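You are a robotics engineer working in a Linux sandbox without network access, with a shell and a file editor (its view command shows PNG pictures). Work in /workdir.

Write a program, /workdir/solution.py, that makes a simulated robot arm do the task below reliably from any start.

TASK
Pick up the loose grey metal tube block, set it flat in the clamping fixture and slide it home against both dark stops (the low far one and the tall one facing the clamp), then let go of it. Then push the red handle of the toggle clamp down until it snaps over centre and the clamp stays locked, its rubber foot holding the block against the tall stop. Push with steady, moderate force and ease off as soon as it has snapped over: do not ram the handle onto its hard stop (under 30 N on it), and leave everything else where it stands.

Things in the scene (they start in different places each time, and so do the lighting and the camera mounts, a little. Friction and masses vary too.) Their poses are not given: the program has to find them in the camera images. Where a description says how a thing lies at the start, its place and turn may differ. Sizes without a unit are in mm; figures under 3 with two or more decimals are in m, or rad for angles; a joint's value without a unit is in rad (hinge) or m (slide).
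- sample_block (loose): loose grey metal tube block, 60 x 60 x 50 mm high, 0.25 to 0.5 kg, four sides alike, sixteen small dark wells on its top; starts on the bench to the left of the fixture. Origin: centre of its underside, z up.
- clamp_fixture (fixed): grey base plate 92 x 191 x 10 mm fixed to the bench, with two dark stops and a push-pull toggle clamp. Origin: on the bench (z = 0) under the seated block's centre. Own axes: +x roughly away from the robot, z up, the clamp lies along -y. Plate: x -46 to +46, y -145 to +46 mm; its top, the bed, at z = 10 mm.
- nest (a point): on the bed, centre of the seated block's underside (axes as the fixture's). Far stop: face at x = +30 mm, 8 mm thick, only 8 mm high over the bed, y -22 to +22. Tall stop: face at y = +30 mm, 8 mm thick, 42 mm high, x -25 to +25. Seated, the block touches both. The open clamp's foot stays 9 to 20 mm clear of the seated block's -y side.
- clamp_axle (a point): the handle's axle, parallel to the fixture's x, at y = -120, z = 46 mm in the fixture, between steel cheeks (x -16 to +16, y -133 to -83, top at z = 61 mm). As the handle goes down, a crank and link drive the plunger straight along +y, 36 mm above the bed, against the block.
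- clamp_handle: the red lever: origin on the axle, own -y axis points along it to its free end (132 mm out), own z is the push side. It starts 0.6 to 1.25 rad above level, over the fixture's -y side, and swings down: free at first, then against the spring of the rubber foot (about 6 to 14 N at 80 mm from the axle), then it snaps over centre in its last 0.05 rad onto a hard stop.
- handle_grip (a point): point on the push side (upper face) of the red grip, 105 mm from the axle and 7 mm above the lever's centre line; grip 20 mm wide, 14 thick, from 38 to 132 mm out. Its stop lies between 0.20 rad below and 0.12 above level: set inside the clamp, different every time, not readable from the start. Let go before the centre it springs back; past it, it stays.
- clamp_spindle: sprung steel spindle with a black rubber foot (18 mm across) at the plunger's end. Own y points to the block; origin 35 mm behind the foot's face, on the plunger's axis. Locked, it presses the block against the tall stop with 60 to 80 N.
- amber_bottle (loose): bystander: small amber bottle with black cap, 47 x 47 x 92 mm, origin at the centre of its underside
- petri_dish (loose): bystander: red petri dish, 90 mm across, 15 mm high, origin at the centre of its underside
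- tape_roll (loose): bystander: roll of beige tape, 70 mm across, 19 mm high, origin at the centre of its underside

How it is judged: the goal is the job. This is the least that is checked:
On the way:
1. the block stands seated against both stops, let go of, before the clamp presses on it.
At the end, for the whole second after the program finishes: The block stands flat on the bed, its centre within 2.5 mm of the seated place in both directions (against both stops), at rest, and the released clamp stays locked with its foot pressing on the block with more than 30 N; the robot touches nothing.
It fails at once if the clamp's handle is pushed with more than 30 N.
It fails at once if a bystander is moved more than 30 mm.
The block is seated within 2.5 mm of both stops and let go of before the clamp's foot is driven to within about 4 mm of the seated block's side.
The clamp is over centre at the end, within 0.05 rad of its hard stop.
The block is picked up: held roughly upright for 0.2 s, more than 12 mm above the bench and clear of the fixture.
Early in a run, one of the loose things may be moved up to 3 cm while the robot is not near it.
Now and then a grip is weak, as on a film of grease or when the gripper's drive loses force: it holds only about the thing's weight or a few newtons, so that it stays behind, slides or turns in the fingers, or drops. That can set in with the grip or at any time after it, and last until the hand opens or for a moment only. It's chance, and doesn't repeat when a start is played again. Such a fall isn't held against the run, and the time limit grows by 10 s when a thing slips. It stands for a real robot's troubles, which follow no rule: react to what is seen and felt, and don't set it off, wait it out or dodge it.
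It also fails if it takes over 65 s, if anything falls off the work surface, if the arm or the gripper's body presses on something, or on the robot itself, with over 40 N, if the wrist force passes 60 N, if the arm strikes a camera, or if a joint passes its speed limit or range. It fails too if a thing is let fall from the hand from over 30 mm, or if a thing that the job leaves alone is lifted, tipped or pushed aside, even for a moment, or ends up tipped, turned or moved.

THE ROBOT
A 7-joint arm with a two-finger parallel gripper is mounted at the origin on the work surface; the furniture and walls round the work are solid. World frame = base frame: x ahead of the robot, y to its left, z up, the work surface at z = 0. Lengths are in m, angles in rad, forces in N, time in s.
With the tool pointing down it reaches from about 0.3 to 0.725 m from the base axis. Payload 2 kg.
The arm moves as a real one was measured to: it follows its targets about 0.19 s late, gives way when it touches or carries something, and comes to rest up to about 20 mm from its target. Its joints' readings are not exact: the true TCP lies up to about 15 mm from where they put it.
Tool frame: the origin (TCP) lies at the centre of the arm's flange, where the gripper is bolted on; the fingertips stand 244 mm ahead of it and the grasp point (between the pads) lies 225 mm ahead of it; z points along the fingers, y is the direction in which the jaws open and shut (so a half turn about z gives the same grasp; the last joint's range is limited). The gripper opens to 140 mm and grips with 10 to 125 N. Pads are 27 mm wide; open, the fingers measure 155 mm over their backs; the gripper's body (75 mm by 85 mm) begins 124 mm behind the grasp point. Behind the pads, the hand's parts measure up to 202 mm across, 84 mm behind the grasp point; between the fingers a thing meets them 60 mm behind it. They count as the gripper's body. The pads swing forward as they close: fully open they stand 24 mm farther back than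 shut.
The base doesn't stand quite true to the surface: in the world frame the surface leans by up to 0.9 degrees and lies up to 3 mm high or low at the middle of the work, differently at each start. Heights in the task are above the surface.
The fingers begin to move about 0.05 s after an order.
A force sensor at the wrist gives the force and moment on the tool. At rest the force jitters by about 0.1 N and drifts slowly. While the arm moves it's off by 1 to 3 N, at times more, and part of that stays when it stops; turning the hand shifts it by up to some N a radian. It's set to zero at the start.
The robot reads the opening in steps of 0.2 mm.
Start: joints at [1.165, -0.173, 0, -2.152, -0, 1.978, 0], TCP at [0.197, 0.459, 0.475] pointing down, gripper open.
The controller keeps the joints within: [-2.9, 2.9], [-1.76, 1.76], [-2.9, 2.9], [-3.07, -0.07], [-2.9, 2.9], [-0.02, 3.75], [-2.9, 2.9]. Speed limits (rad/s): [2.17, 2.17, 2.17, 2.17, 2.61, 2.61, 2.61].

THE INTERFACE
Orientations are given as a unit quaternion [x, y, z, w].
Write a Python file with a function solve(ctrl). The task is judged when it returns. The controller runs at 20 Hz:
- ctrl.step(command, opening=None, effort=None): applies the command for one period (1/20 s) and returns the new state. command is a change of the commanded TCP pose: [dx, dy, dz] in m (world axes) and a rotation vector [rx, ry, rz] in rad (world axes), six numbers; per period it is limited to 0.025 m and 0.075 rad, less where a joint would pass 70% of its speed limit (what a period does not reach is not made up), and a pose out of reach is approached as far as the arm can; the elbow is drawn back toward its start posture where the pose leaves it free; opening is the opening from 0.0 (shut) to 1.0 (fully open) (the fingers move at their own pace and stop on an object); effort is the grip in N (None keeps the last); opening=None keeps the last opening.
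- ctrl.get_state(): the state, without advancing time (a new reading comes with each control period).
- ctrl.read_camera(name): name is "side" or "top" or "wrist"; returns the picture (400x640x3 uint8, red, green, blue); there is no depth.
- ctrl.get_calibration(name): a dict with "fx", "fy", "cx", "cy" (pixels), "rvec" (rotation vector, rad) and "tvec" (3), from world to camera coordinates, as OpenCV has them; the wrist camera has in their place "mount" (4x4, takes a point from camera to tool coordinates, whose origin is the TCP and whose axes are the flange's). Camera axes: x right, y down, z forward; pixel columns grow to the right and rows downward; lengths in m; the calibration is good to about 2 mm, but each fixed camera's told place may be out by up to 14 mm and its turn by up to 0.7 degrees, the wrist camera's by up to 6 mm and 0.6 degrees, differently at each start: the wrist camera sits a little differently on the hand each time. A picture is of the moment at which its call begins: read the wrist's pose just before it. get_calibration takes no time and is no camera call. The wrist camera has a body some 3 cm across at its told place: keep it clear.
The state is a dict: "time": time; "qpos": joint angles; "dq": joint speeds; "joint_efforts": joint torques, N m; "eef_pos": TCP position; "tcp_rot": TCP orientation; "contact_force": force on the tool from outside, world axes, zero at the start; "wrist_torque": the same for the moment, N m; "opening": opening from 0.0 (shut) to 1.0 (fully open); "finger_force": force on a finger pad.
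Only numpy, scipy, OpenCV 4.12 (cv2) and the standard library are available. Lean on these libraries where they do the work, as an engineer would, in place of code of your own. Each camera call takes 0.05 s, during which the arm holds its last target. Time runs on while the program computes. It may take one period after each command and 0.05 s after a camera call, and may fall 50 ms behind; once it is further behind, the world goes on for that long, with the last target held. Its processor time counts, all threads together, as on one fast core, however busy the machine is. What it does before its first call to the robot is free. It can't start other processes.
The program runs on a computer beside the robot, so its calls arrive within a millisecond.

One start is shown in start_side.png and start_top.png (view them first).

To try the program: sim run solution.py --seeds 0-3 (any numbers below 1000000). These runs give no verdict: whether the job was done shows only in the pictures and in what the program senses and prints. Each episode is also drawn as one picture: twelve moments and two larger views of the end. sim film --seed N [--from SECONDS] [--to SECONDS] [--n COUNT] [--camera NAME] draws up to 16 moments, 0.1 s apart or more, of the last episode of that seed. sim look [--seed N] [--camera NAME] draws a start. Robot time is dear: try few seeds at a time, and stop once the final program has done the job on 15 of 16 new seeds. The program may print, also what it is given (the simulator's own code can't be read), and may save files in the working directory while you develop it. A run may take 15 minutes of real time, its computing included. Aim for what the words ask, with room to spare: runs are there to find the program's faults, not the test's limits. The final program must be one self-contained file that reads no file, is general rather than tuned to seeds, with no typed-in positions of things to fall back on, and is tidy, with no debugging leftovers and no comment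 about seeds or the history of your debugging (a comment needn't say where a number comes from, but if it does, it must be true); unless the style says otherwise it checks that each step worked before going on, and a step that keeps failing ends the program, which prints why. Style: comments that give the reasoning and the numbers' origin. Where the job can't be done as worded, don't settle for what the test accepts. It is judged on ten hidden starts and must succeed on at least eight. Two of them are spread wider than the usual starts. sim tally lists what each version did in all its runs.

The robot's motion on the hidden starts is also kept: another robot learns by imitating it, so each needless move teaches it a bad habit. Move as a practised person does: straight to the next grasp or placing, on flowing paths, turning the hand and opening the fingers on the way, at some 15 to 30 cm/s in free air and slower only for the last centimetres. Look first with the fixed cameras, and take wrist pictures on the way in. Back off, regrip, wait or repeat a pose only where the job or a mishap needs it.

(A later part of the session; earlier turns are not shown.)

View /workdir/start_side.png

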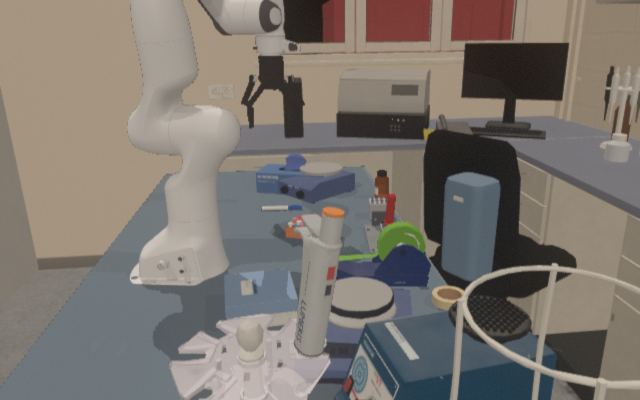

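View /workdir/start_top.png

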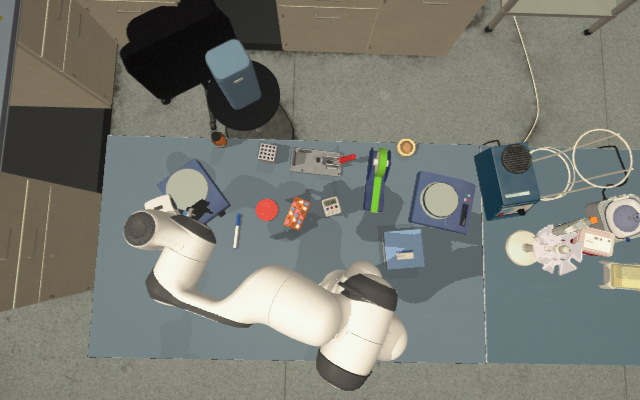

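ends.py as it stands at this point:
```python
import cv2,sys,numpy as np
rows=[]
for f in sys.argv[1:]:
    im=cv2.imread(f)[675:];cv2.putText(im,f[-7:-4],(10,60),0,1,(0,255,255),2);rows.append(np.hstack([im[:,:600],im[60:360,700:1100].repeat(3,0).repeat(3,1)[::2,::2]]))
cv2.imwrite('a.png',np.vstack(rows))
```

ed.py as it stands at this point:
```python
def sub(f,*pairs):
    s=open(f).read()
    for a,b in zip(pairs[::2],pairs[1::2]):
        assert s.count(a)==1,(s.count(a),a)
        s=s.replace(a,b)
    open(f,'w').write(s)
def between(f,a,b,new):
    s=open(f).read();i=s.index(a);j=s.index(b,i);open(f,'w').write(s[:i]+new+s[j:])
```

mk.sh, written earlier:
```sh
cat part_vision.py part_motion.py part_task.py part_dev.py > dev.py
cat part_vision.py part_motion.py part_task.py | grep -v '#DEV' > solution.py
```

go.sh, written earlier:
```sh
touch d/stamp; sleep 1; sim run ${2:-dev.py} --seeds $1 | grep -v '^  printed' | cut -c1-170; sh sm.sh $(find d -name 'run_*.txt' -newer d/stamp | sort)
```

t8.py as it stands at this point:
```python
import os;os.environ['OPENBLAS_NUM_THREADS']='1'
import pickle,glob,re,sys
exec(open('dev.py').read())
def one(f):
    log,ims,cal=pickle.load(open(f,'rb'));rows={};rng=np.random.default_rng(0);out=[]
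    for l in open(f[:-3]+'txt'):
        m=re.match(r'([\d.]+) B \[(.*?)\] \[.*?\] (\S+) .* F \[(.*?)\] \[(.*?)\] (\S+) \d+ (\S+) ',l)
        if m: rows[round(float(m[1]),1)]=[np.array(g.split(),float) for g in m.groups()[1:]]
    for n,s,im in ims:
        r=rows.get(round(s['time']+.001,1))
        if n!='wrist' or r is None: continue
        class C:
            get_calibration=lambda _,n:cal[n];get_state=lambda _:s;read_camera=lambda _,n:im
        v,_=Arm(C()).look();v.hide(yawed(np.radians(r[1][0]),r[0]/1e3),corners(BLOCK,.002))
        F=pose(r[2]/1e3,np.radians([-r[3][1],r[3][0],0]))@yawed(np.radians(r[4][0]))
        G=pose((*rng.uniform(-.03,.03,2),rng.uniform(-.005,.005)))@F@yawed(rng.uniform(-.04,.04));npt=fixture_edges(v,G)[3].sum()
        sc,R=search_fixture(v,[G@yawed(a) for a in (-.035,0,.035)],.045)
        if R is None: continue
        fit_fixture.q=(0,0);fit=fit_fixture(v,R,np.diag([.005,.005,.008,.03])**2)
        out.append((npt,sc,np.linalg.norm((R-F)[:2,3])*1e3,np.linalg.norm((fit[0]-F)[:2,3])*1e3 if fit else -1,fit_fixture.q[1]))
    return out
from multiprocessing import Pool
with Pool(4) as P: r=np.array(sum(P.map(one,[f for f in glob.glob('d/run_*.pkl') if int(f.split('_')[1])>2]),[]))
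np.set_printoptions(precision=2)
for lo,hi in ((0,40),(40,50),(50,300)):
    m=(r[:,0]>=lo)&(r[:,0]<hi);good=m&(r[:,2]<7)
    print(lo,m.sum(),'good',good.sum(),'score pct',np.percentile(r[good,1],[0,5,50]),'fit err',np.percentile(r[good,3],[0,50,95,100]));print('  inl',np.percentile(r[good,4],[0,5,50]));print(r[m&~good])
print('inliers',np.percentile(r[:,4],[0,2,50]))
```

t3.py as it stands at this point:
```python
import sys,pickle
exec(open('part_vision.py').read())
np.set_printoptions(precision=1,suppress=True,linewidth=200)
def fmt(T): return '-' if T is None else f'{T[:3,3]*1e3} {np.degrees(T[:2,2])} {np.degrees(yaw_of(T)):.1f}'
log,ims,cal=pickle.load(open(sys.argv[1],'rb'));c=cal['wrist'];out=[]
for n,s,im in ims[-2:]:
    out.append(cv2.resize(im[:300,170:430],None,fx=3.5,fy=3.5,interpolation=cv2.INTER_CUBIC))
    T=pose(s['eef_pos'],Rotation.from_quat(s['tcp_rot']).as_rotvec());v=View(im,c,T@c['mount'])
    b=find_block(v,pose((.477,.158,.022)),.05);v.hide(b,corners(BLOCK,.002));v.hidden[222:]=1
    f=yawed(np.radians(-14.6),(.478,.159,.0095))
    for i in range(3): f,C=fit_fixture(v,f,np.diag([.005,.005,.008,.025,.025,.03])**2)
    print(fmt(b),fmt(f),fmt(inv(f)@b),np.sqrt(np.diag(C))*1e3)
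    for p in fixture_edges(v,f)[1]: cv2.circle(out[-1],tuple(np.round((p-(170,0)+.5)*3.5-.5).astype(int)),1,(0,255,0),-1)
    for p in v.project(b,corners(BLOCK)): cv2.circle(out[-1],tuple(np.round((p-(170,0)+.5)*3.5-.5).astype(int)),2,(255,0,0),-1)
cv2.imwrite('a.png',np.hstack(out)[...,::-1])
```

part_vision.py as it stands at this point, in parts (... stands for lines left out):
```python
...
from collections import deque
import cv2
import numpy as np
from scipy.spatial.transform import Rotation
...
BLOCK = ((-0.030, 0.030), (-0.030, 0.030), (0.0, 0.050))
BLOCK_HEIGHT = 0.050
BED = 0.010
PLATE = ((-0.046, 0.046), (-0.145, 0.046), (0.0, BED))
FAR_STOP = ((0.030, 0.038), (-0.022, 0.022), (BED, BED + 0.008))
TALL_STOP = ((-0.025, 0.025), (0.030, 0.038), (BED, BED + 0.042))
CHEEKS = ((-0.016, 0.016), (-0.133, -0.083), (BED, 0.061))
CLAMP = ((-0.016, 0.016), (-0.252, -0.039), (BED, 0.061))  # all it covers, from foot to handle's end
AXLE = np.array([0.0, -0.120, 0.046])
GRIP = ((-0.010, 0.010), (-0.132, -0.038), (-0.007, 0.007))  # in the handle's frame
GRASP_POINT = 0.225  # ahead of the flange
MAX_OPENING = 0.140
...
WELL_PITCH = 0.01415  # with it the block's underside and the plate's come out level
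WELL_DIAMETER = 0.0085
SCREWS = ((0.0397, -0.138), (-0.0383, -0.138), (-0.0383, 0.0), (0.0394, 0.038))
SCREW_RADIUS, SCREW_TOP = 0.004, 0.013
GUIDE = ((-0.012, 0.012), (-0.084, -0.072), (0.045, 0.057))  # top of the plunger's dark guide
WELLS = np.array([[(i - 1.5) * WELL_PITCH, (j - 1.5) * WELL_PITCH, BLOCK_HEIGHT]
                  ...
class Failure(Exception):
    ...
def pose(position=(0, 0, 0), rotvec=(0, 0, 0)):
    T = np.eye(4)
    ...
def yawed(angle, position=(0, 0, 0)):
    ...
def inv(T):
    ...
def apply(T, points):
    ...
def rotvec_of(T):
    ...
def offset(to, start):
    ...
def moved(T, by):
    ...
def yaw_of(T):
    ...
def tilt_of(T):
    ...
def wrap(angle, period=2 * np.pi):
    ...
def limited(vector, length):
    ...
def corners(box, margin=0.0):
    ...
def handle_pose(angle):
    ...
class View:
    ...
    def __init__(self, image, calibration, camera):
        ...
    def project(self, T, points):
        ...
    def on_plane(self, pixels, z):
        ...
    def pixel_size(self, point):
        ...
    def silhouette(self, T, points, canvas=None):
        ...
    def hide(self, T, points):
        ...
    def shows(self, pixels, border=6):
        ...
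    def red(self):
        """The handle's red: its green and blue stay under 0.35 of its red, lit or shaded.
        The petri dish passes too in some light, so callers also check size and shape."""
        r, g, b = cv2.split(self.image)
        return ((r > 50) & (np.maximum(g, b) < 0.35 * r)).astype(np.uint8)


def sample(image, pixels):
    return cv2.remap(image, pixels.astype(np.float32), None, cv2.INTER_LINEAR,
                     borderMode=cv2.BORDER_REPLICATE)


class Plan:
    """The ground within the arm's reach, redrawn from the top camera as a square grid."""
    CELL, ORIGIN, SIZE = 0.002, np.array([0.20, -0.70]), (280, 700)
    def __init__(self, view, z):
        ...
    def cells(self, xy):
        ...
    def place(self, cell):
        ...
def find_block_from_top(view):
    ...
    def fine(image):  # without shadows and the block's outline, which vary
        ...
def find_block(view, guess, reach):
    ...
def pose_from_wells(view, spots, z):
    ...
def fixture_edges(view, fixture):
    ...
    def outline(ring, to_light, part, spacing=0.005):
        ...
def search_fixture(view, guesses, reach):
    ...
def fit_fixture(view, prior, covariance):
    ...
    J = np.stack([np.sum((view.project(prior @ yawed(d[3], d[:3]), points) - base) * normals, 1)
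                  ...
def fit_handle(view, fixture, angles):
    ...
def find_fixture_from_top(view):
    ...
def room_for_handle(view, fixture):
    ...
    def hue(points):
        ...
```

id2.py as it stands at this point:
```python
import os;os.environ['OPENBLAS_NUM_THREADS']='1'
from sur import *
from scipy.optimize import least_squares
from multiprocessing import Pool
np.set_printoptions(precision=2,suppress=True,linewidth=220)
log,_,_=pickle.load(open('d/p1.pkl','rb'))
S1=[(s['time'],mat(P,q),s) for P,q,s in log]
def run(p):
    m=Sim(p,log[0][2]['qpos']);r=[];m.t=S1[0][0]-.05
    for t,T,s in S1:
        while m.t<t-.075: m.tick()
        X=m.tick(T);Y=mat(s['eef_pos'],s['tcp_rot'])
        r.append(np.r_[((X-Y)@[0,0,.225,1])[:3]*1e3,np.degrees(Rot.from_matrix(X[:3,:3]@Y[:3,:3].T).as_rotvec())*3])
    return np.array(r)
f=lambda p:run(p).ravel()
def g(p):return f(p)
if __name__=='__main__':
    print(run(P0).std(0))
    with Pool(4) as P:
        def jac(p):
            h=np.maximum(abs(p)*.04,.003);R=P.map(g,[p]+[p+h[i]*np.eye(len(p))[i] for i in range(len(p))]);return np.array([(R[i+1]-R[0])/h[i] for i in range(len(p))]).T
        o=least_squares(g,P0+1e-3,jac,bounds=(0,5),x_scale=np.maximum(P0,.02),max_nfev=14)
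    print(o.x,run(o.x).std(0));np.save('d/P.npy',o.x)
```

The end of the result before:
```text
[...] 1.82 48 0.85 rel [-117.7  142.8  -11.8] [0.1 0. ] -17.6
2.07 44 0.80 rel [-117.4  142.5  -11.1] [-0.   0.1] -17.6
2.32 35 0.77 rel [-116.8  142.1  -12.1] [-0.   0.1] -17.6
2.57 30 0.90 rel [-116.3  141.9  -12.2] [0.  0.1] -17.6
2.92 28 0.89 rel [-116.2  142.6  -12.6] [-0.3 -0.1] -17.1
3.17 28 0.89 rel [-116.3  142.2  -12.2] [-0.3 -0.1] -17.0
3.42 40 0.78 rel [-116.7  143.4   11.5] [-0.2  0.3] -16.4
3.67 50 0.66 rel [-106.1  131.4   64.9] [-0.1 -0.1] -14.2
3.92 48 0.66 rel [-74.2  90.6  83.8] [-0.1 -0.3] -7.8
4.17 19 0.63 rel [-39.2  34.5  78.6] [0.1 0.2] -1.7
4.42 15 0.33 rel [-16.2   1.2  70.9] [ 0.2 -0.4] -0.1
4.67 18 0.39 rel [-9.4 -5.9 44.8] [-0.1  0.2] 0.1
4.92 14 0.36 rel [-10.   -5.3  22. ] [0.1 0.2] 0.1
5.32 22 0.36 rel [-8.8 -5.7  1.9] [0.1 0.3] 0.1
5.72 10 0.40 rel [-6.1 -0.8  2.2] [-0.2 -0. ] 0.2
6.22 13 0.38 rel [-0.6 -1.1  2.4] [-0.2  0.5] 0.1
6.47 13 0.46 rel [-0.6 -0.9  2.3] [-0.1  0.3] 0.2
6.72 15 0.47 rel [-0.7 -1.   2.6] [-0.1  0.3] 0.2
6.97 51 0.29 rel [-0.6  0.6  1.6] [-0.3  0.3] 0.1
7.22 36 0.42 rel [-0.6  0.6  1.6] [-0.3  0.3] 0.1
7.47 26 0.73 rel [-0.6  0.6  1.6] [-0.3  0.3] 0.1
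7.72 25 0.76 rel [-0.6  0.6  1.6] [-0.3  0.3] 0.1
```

```bash
cd /workdir && md5sum solution.py; grep -c 'dbg\|DEV' solution.py; sim run solution.py --seeds 208-211 | tee o.txt | grep -v 'printed\|drawn'; python3 ends.py $(grep -o '/workdir/pics/.*png' o.txt)
```

View /workdir/a.png

```text
ec018efa9f563cb4e64d99e6a18a7555  solution.py
0
seed 208: ran (14.5 s, 0.25 s of it while the program computed)
  peaks (forces smoothed over 0.04 s; joint_speed as a share of its limit): {'wrist_N': 10.05, 'joint_speed': 0.58}
    done: the block is seated and the clamp is locked
seed 209: ran (14.31 s, 0.26 s of it while the program computed)
  peaks (forces smoothed over 0.04 s; joint_speed as a share of its limit): {'wrist_N': 8.07, 'joint_speed': 0.47}
    done: the block is seated and the clamp is locked
seed 210: ran (14.17 s, 0.28 s of it while the program computed)
  peaks (forces smoothed over 0.04 s; joint_speed as a share of its limit): {'wrist_N': 10.19, 'joint_speed': 0.31}
    done: the block is seated and the clamp is locked
seed 211: ran (14.24 s, 0.34 s of it while the program computed)
  peaks (forces smoothed over 0.04 s; joint_speed as a share of its limit): {'wrist_N': 8.85, 'joint_speed': 0.4}
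    done: the block is seated and the clamp is locked
4 run
```

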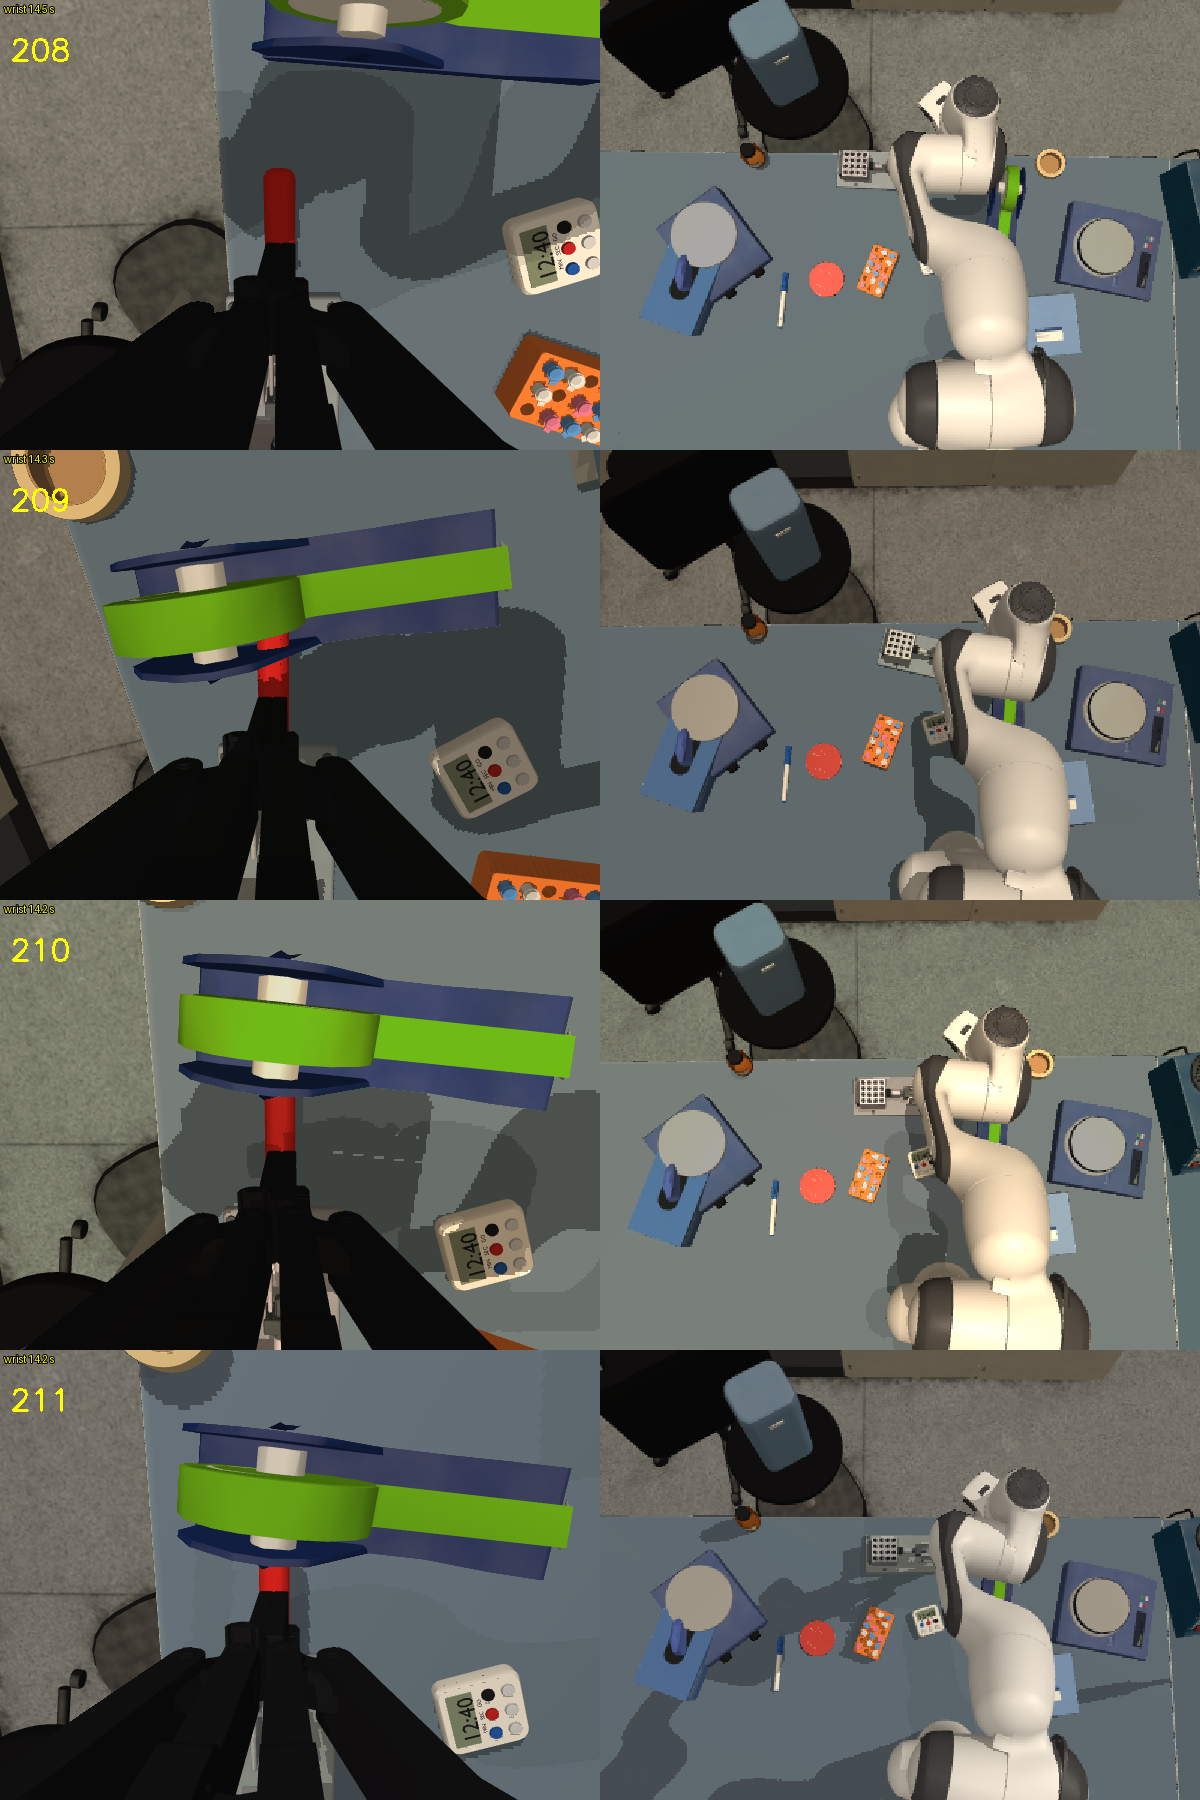

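```bash
cd /workdir && sim film --seed 209 --from 8 --to 14.3 --n 12 --camera wrist; sim run solution.py --seeds 212-215 | tee o.txt | grep -v 'printed\|drawn'; python3 ends.py $(grep -o '/workdir/pics/.*png' o.txt)
```

View /workdir/a.png

```text
picture: /workdir/pics/part_0_209.png
seed 212: ran (13.64 s, 0.24 s of it while the program computed)
  peaks (forces smoothed over 0.04 s; joint_speed as a share of its limit): {'wrist_N': 12.29, 'joint_speed': 0.55}
    done: the block is seated and the clamp is locked
seed 213: ran (13.64 s, 0.24 s of it while the program computed)
  peaks (forces smoothed over 0.04 s; joint_speed as a share of its limit): {'wrist_N': 9.1, 'joint_speed': 0.49}
    done: the block is seated and the clamp is locked
seed 214: ran (14.59 s, 0.29 s of it while the program computed)
  peaks (forces smoothed over 0.04 s; joint_speed as a share of its limit): {'wrist_N': 8.4, 'joint_speed': 0.51}
    done: the block is seated and the clamp is locked
seed 215: ran (15.72 s, 0.22 s of it while the program computed)
  peaks (forces smoothed over 0.04 s; joint_speed as a share of its limit): {'wrist_N': 8.69, 'joint_speed': 0.54}
    the block slipped out of the fingers
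    the block is not seated: taking it again
    done: the block is seated and the clamp is locked
4 run
```

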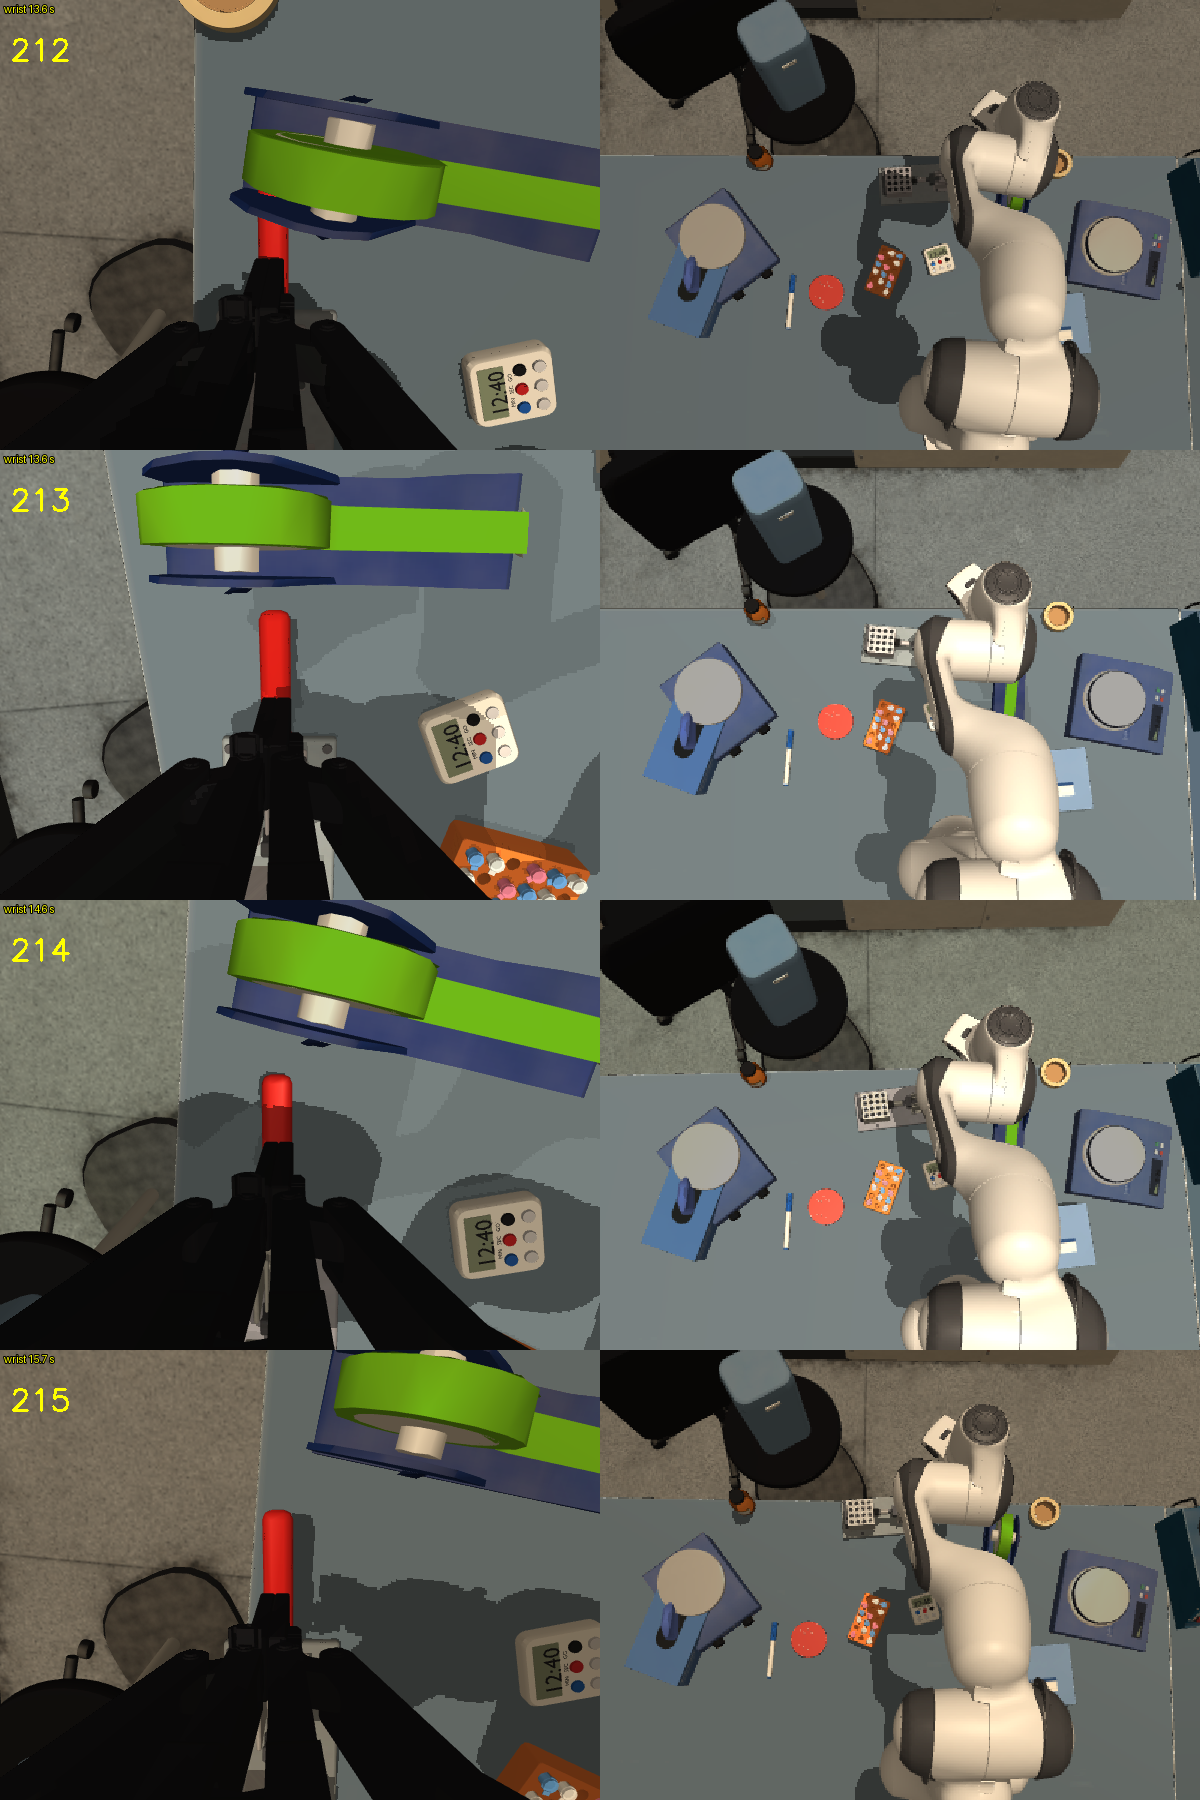

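```bash
cd /workdir && sim film --seed 215 --from 2.6 --to 9 --n 16 --camera wrist
```

View /workdir/pics/part_0_209.png

```text
picture: /workdir/pics/part_1_215.png
```

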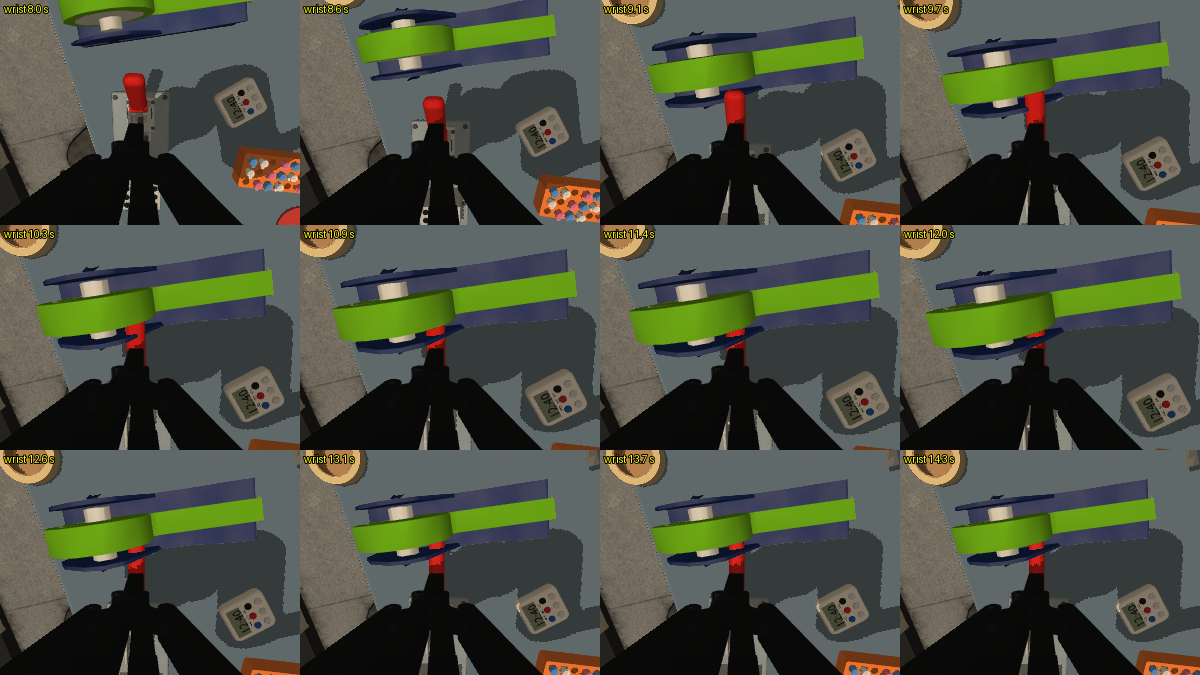

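View /workdir/pics/part_1_215.png

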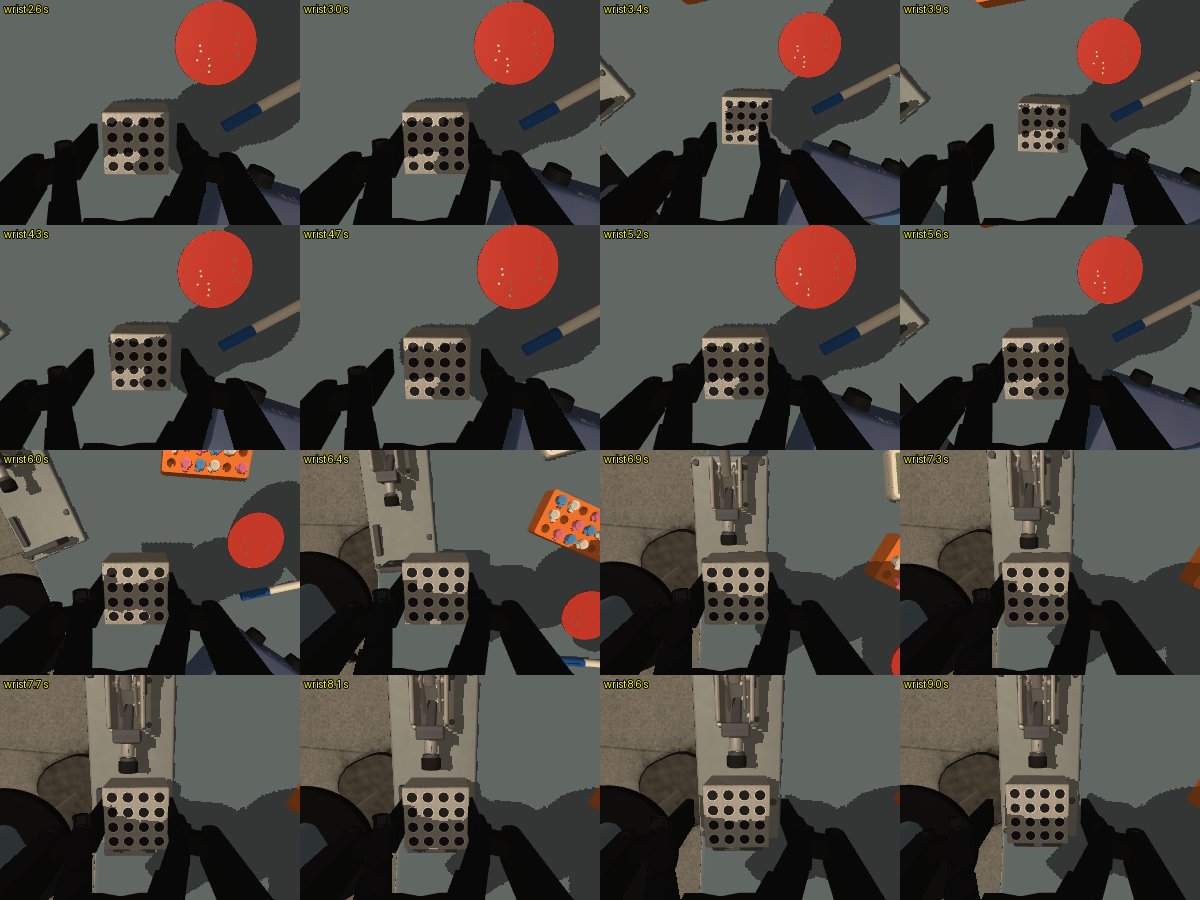

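```bash
cd /workdir && sim run solution.py --seeds 216-219 | tee o.txt | grep -v 'printed\|drawn'; python3 ends.py $(grep -o '/workdir/pics/.*png' o.txt)
```

View /workdir/a.png

```text
seed 216: ran (13.31 s, 0.36 s of it while the program computed)
  peaks (forces smoothed over 0.04 s; joint_speed as a share of its limit): {'wrist_N': 9.21, 'joint_speed': 0.49}
    done: the block is seated and the clamp is locked
seed 217: ran (13.44 s, 0.34 s of it while the program computed)
  peaks (forces smoothed over 0.04 s; joint_speed as a share of its limit): {'wrist_N': 9.36, 'joint_speed': 0.57}
    done: the block is seated and the clamp is locked
seed 218: ran (13.71 s, 0.56 s of it while the program computed)
  peaks (forces smoothed over 0.04 s; joint_speed as a share of its limit): {'wrist_N': 11.84, 'joint_speed': 0.51}
    done: the block is seated and the clamp is locked
seed 219: ran (1.71 s, 0.26 s of it while the program computed)
  peaks (forces smoothed over 0.04 s; joint_speed as a share of its limit): {'wrist_N': 0.03, 'joint_speed': 0.0}
    stopped: the top camera does not show the fixture
4 run
```

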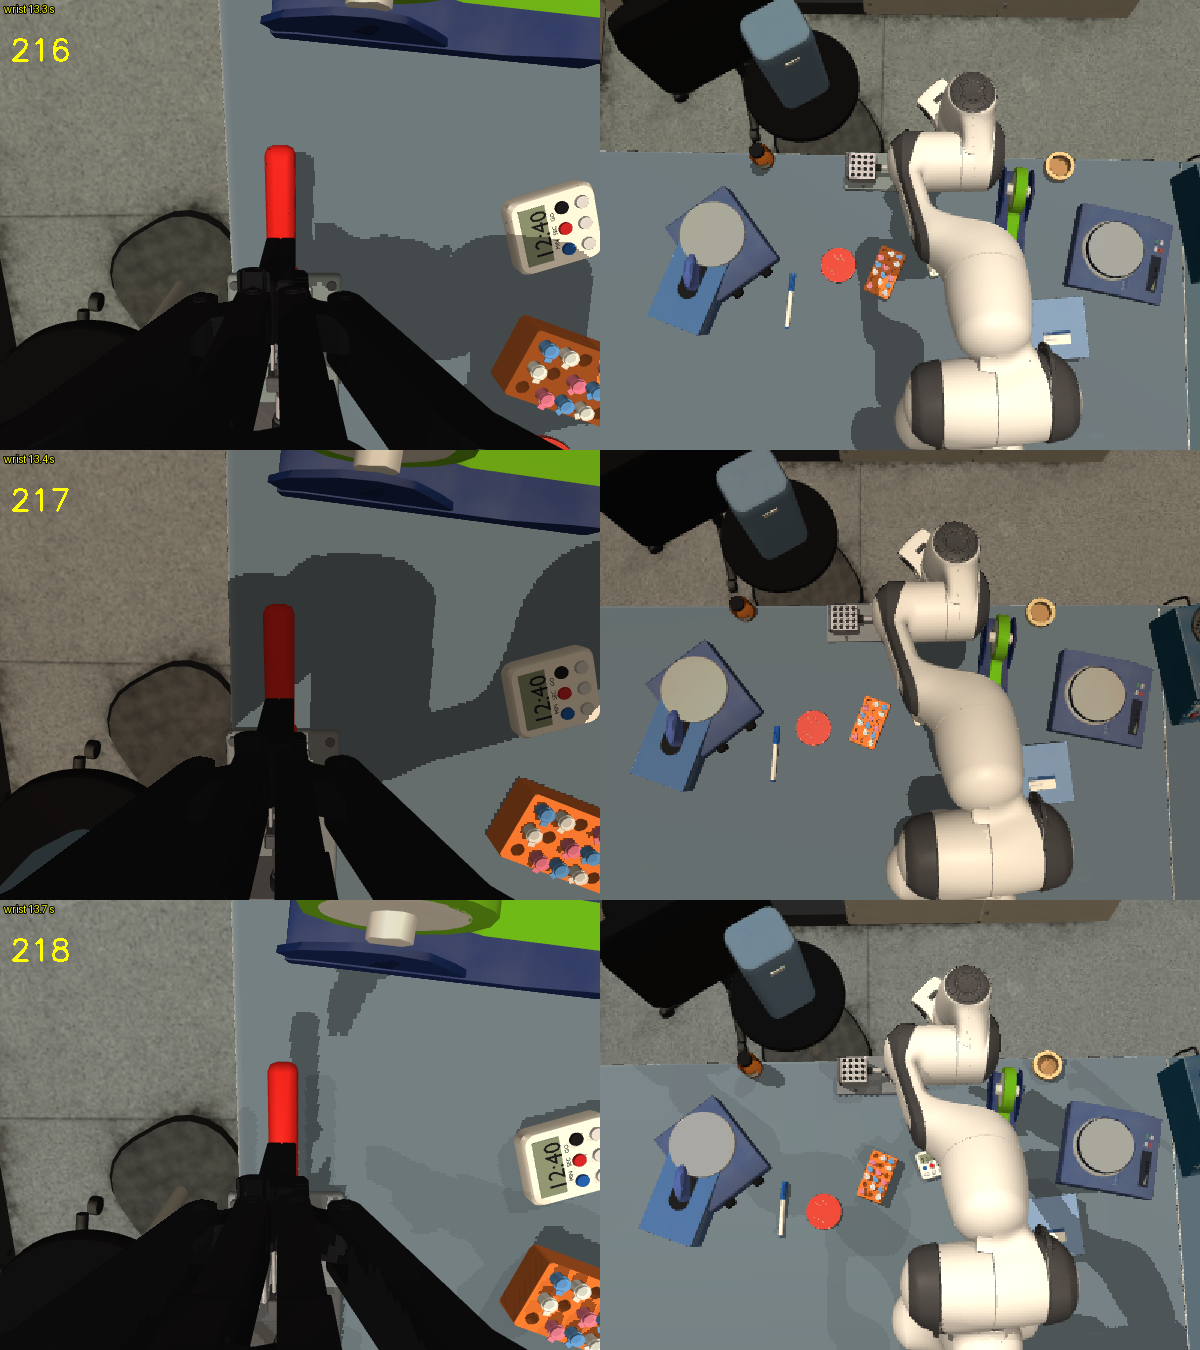

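```bash
cd /workdir && sh go.sh 219 | head -5; cat > t12.py <<'EOF'
import pickle,sys,glob,os
exec(open('dev.py').read())
f=max(glob.glob('d/run_*.pkl'),key=os.path.getmtime);print(f);log,ims,cal=pickle.load(open(f,'rb'));c=cal['top']
v=View(ims[0][2],c,inv(pose(c['tvec'],c['rvec'])))
print(find_fixture_from_top(v),find_fixture_from_top.score,getattr(find_fixture_from_top,'ov',None))
_,_,st,ce=cv2.connectedComponentsWithStats(v.red());print(st[st[:,4]>5])
o=v.image[...,::-1].copy();o2=o.copy();o2[v.red()>0]=(0,255,0)
cv2.imwrite('a.png',cv2.resize(np.vstack([o[110:230,150:400],o2[110:230,150:400]]),None,fx=5,fy=5,interpolation=cv2.INTER_NEAREST))
EOF
python3 t12.py; cat t1.py
```

View /workdir/a.png

```text
seed 219: ran (1.62 s, 0.17 s of it while the program computed)
  peaks (forces smoothed over 0.04 s; joint_speed as a share of its limit): {'wrist_N': 0.03, 'joint_speed': 0.0}
    stopped: the top camera does not show the fixture
    d/run_29_4561 end 0.33
1 run
d/run_29_4561.pkl
None 0.2 None
[[     0      0    640    400 255994]
 [   339    132      3      4      6]]
from part_vision import *
import pickle,time
np.set_printoptions(precision=1,suppress=True,linewidth=200)
c=pickle.load(open('d/p0.pkl','rb'))['top'][0]
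out=[]
for s in range(48):
    v=View(cv2.imread(f'looks/top_{s}.png')[...,::-1].copy(),c,inv(pose(c['tvec'],c['rvec'])))
    t=time.process_time();b=find_block_from_top(v);t1=time.process_time();f=find_fixture_from_top(v);t2=time.process_time()
    print(s,'%.2f %.2f | %.2f %.2f %.2f'%(t1-t,t2-t1,find_block_from_top.score,find_fixture_from_top.score,find_fixture_from_top.ov),b[:2,3]*1e3,'%.0f'%np.degrees(yaw_of(b)),f[0][:2,3]*1e3,'%.0f %.2f'%(np.degrees(yaw_of(f[0])),f[1]))
    im=cv2.resize(v.image[115:215,200:400],None,fx=2,fy=2)
    for p in np.r_[v.project(b,WELLS),fixture_edges(v,f[0])[1],v.project(f[0]@handle_pose(f[1]),corners(GRIP))]:
        u=np.round((p-(200,115)+.25)*2).astype(int); cv2.circle(im,tuple(u),0,(0,255,0))
    out.append(im)
```

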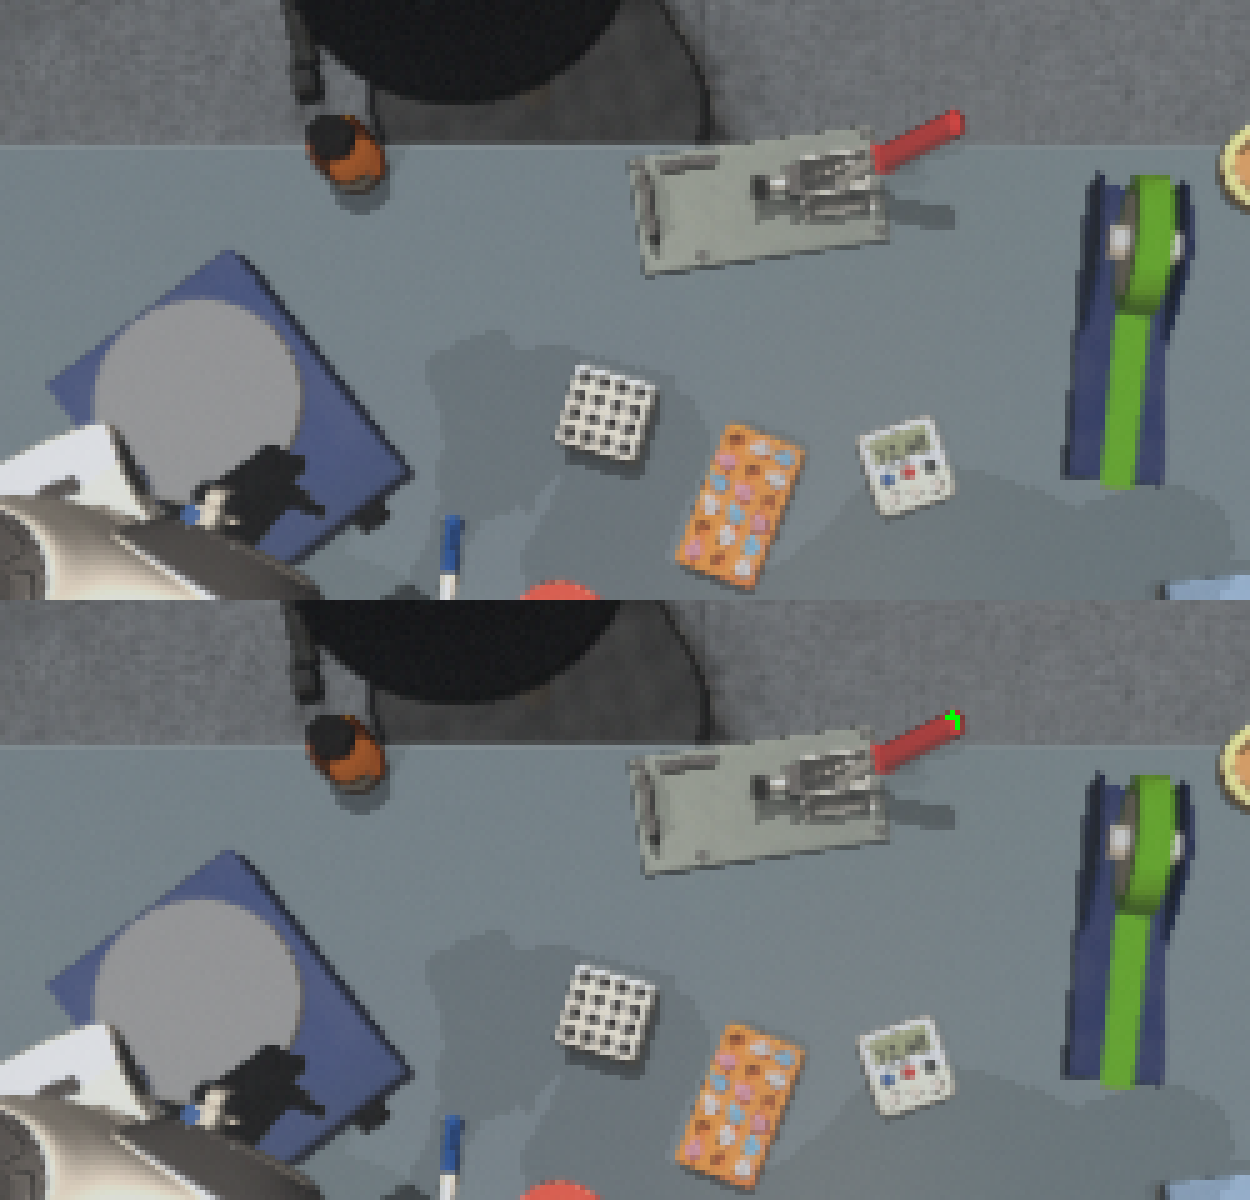

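```bash
cd /workdir && python3 - <<'EOF'
from ed import *
between('part_vision.py','''        """The handle's red:''','''

def sample''','''        """The handle's red, by hue, which shade and haze leave alone: within 12 degrees, where the
        orange things begin.  The petri dish passes too, so callers also check size and shape."""
        hue, saturation, value = cv2.split(cv2.cvtColor(self.image, cv2.COLOR_RGB2HSV))
        return (((hue <= 6) | (hue >= 170)) & (saturation > 100) & (value > 45)).astype(np.uint8)
''')
EOF
sh mk.sh; cat > t13.py <<'EOF'
import os;os.environ['OPENBLAS_NUM_THREADS']='1'
import pickle,glob,time
exec(open('dev.py').read())
fs={f[-8:]:f for f in sorted(glob.glob('d/run_*.pkl'))}.values()
def one(f):
    log,ims,cal=pickle.load(open(f,'rb'));c=cal['top'];im=[i for n,s,i in ims if n=='top'][0].astype(float);o=f[6:-4].ljust(9);ref=None
    for k,x in enumerate((im,im*.8+35,im*.55,im*(1.12,1,.88),im*(.88,1,1.12),im*1.45)):
        v=View(np.clip(x,0,255).astype(np.uint8),c,inv(pose(c['tvec'],c['rvec'])))
        t=time.process_time();b=find_block_from_top(v);r=find_fixture_from_top(v);t=time.process_time()-t
        if r is None or b is None: o+=' | NONE %.2f %.2f          '%(find_block_from_top.score,find_fixture_from_top.score);continue
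        ref=ref or r
        o+=' | %.2f %.2f %.2f a%.2f r%3d%s'%(find_block_from_top.score,find_fixture_from_top.score,find_fixture_from_top.ov,r[1],room_for_handle(v,r[0])*1e3,'!' if np.linalg.norm((r[0]-ref[0])[:3,3])>.008 else ' ')
        if k==0:t0=t
    top=[l for l in open(f[:-3]+'txt') if l.startswith('top')]
    return o+' %.2fs '%t0+(' '.join(x[:5] for x in top[0].split()[-2:]) if top else '')
from multiprocessing import Pool
with Pool(4) as P: print('\n'.join(P.map(one,fs)))
EOF
python3 t13.py; python3 t1.py | awk '{print $3,$6,$7}' | tr '\n' '|'
```

```text
3_7630    | 0.89 0.47 0.84 a0.83 r132  | 0.90 0.42 0.81 a0.85 r132  | 0.89 0.46 0.84 a0.83 r134  | 0.89 0.48 0.84 a0.83 r132  | 0.89 0.48 0.84 a0.83 r132  | 0.86 0.49 0.84 a0.83 r132  0.35s -14.0 0.875
10_9759   | 0.84 0.49 0.76 a1.03 r 74  | 0.84 0.45 0.71 a1.03 r 76  | 0.84 0.47 0.76 a1.03 r 74  | 0.84 0.49 0.82 a1.03 r 74  | 0.84 0.49 0.73 a1.08 r 74  | 0.79 0.46 0.76 a1.03 r 74  0.38s 1.050 0.064
11_9252   | 0.85 0.45 0.75 a1.03 r114  | 0.85 0.40 0.65 a1.03 r124  | 0.85 0.43 0.75 a1.03 r114  | 0.85 0.43 0.78 a1.00 r114  | 0.85 0.44 0.68 a1.05 r114  | 0.84 0.45 0.76 a1.03 r114  0.35s 1.050 0.102
12_0860   | 0.82 0.48 0.65 a1.03 r160  | 0.83 0.47 0.61 a1.00 r160  | 0.82 0.46 0.65 a1.03 r160  | 0.82 0.49 0.67 a1.05 r160  | 0.82 0.51 0.62 a1.00 r160  | 0.76 0.47 0.65 a1.03 r160  0.38s 1.000 0.105
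13_2435   | 0.83 0.45 0.72 a0.98 r126  | 0.83 0.42 0.64 a0.90 r132  | 0.83 0.44 0.72 a0.98 r126  | 0.82 0.44 0.76 a0.98 r126  | 0.83 0.45 0.67 a0.90 r130  | 0.76 0.44 0.69 a0.90 r130  0.36s 0.975 0.105
14_8362   | 0.87 0.47 0.71 a1.08 r160  | 0.87 0.43 0.65 a1.08 r160  | 0.87 0.45 0.71 a1.08 r160  | 0.87 0.46 0.75 a1.08 r160  | 0.87 0.46 0.67 a1.10 r160  | 0.85 0.46 0.71 a1.08 r160  0.38s 1.100 0.105
15_1755   | 0.86 0.45 0.74 a0.85 r160  | 0.86 0.41 0.69 a0.85 r160  | 0.86 0.43 0.74 a0.85 r160  | 0.86 0.46 0.77 a0.85 r160  | 0.86 0.45 0.71 a0.83 r160  | 0.87 0.45 0.74 a0.85 r160  0.35s 0.900 0.105
16_8567   | 0.81 0.51 0.78 a1.03 r152  | 0.81 0.46 0.75 a1.05 r152  | 0.82 0.49 0.78 a1.03 r152  | 0.81 0.51 0.81 a1.05 r150  | 0.81 0.50 0.77 a1.05 r152  | 0.78 0.47 0.77 a1.05 r152  0.43s 1.050 0.105
21_7704   | 0.88 0.48 0.74 a1.15 r160  | 0.88 0.42 0.65 a1.15 r160  | 0.88 0.46 0.74 a1.15 r160  | 0.88 0.48 0.75 a1.15 r160  | 0.88 0.47 0.69 a1.18 r160  | 0.87 0.49 0.74 a1.15 r160  0.45s 1.150 0.105
18_4153   | 0.83 0.49 0.70 a0.98 r100  | 0.84 0.46 0.70 a1.00 r104  | 0.83 0.48 0.71 a0.98 r102  | 0.83 0.50 0.80 a1.00 r100  | 0.83 0.50 0.72 a1.00 r102  | 0.79 0.50 0.70 a0.98 r100  0.36s 0.975 0.090
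19_8899   | 0.93 0.48 0.76 a0.95 r160  | 0.93 0.42 0.70 a0.98 r160  | 0.93 0.46 0.76 a0.95 r160  | 0.93 0.47 0.79 a0.95 r160  | 0.93 0.47 0.74 a0.95 r160  | 0.91 0.48 0.76 a0.95 r160  0.36s 0.975 0.105
20_8151   | 0.84 0.47 0.78 a0.85 r160  | 0.83 0.42 0.73 a0.83 r160  | 0.84 0.45 0.78 a0.85 r160  | 0.84 0.47 0.81 a0.83 r160  | 0.84 0.46 0.75 a0.85 r160  | 0.84 0.48 0.78 a0.85 r160  0.37s 0.875 0.105
22_5613   | 0.81 0.43 0.85 a1.13 r106  | 0.81 0.36 0.76 a1.13 r108  | 0.81 0.41 0.85 a1.13 r106  | 0.80 0.44 0.86 a1.13 r106  | 0.80 0.41 0.79 a1.13 r106  | 0.81 0.44 0.85 a1.13 r106  0.37s 1.125 0.094
23_6333   | 0.88 0.48 0.73 a1.10 r160  | 0.87 0.41 0.71 a1.13 r160  | 0.87 0.46 0.73 a1.13 r160  | 0.88 0.46 0.74 a1.10 r160  | 0.88 0.46 0.73 a1.10 r160  | 0.88 0.48 0.73 a1.10 r160  0.36s 1.100 0.105
24_6076   | 0.85 0.45 0.72 a0.95 r100  | 0.85 0.40 0.72 a1.03 r138  | 0.85 0.44 0.72 a0.95 r110  | 0.85 0.48 0.80 a1.00 r100  | 0.85 0.46 0.71 a0.95 r104  | 0.83 0.46 0.72 a0.95 r100  0.41s 1.050 0.086
26_0573   | 0.92 0.46 0.79 a0.95 r140  | 0.92 0.39 0.74 a0.95 r142  | 0.92 0.44 0.79 a0.95 r140  | 0.92 0.46 0.84 a0.93 r142  | 0.92 0.45 0.77 a0.95 r140  | 0.92 0.46 0.79 a0.95 r140  0.37s 0.950 0.105
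28_9458   | 0.88 0.30 0.70 a0.88 r160  | 0.88 0.27 0.64 a0.88 r160  | 0.88 0.29 0.70 a0.85 r160  | 0.88 0.30 0.78 a0.88 r160  | 0.88 0.29 0.66 a0.90 r160  | 0.88 0.30 0.72 a0.88 r160  0.38s 0.875 0.105
29_4561   | 0.85 0.37 0.66 a1.05 r160  | 0.85 0.34 0.58 a1.08 r160  | 0.85 0.35 0.69 a1.05 r160  | 0.85 0.37 0.73 a1.03 r160  | 0.85 0.38 0.63 a1.05 r160  | 0.83 0.37 0.66 a1.05 r160  0.38s 
4_8131    | 0.85 0.44 0.77 a0.95 r160  | 0.85 0.39 0.76 a0.98 r160  | 0.85 0.42 0.77 a0.95 r160  | 0.85 0.44 0.82 a0.98 r160  | 0.85 0.45 0.76 a0.98 r160  | 0.85 0.45 0.77 a0.95 r160  0.37s -14.0 0.975
9_6371    | 0.87 0.46 0.69 a1.20 r 94  | 0.87 0.40 0.68 a1.20 r136  | 0.87 0.44 0.69 a1.20 r 96  | 0.87 0.46 0.83 a1.18 r 94  | 0.87 0.47 0.72 a1.20 r 96  | 0.87 0.47 0.69 a1.20 r 94  0.32s 1.200 0.082
6_9599    | 0.86 0.51 0.76 a1.00 r128  | 0.86 0.46 0.72 a1.00 r130  | 0.86 0.50 0.76 a1.00 r128  | 0.86 0.51 0.80 a1.00 r126  | 0.86 0.51 0.74 a1.00 r128  | 0.85 0.49 0.76 a1.00 r128  0.40s -6.0 1.000
7_7325    | 0.85 0.45 0.78 a0.95 r108  | 0.85 0.40 0.74 a0.98 r112  | 0.85 0.43 0.78 a0.93 r110  | 0.85 0.45 0.83 a0.95 r108  | 0.85 0.45 0.76 a0.95 r108  | 0.84 0.46 0.78 a0.95 r108  0.40s -12.0 0.975
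8_2567    | 0.84 0.47 0.81 a0.95 r160  | 0.84 0.43 0.69 a0.93 r160  | 0.84 0.45 0.81 a0.95 r160  | 0.84 0.49 0.83 a0.88 r160  | 0.84 0.48 0.73 a0.90 r160  | 0.83 0.48 0.81 a0.95 r160  0.39s -12.0 0.950
0.34 0.47 0.84|0.32 0.34 0.68|0.33 0.42 0.78|0.30 0.52 0.67|0.37 0.55 0.75|0.30 0.45 0.72|0.39 0.45 0.72|0.40 0.52 0.77|0.36 0.43 0.76|0.32 0.47 0.73|0.34 0.38 0.77|0.37 0.52 0.83|0.28 0.46 0.71|0.26 0.49 0.79|0.27 0.43 0.76|0.34 0.46 0.75|0.30 0.47 0.75|0.29 0.51 0.72|0.34 0.46 0.76|0.34 0.44 0.77|0.40 0.35 0.72|0.33 0.38 0.72|0.30 0.50 0.80|0.30 0.41 0.81|0.28 0.47 0.67|0.32 0.46 0.74|0.29 0.40 0.75|0.30 0.50 0.71|0.29 0.50 0.79|0.26 0.42 0.75|0.27 0.41 0.72|0.28 0.45 0.71|0.31 0.52 0.72|0.31 0.42 0.71|0.32 0.41 0.75|0.32 0.40 0.77|0.29 0.41 0.67|0.25 0.49 0.74|0.28 0.48 0.77|0.32 0.52 0.74|0.31 0.46 0.80|0.32 0.46 0.73|0.26 0.45 0.74|0.38 0.48 0.72|0.26 0.41 0.79|0.29 0.40 0.78|0.29 0.34 0.79|0.32 0.54 0.72|
```

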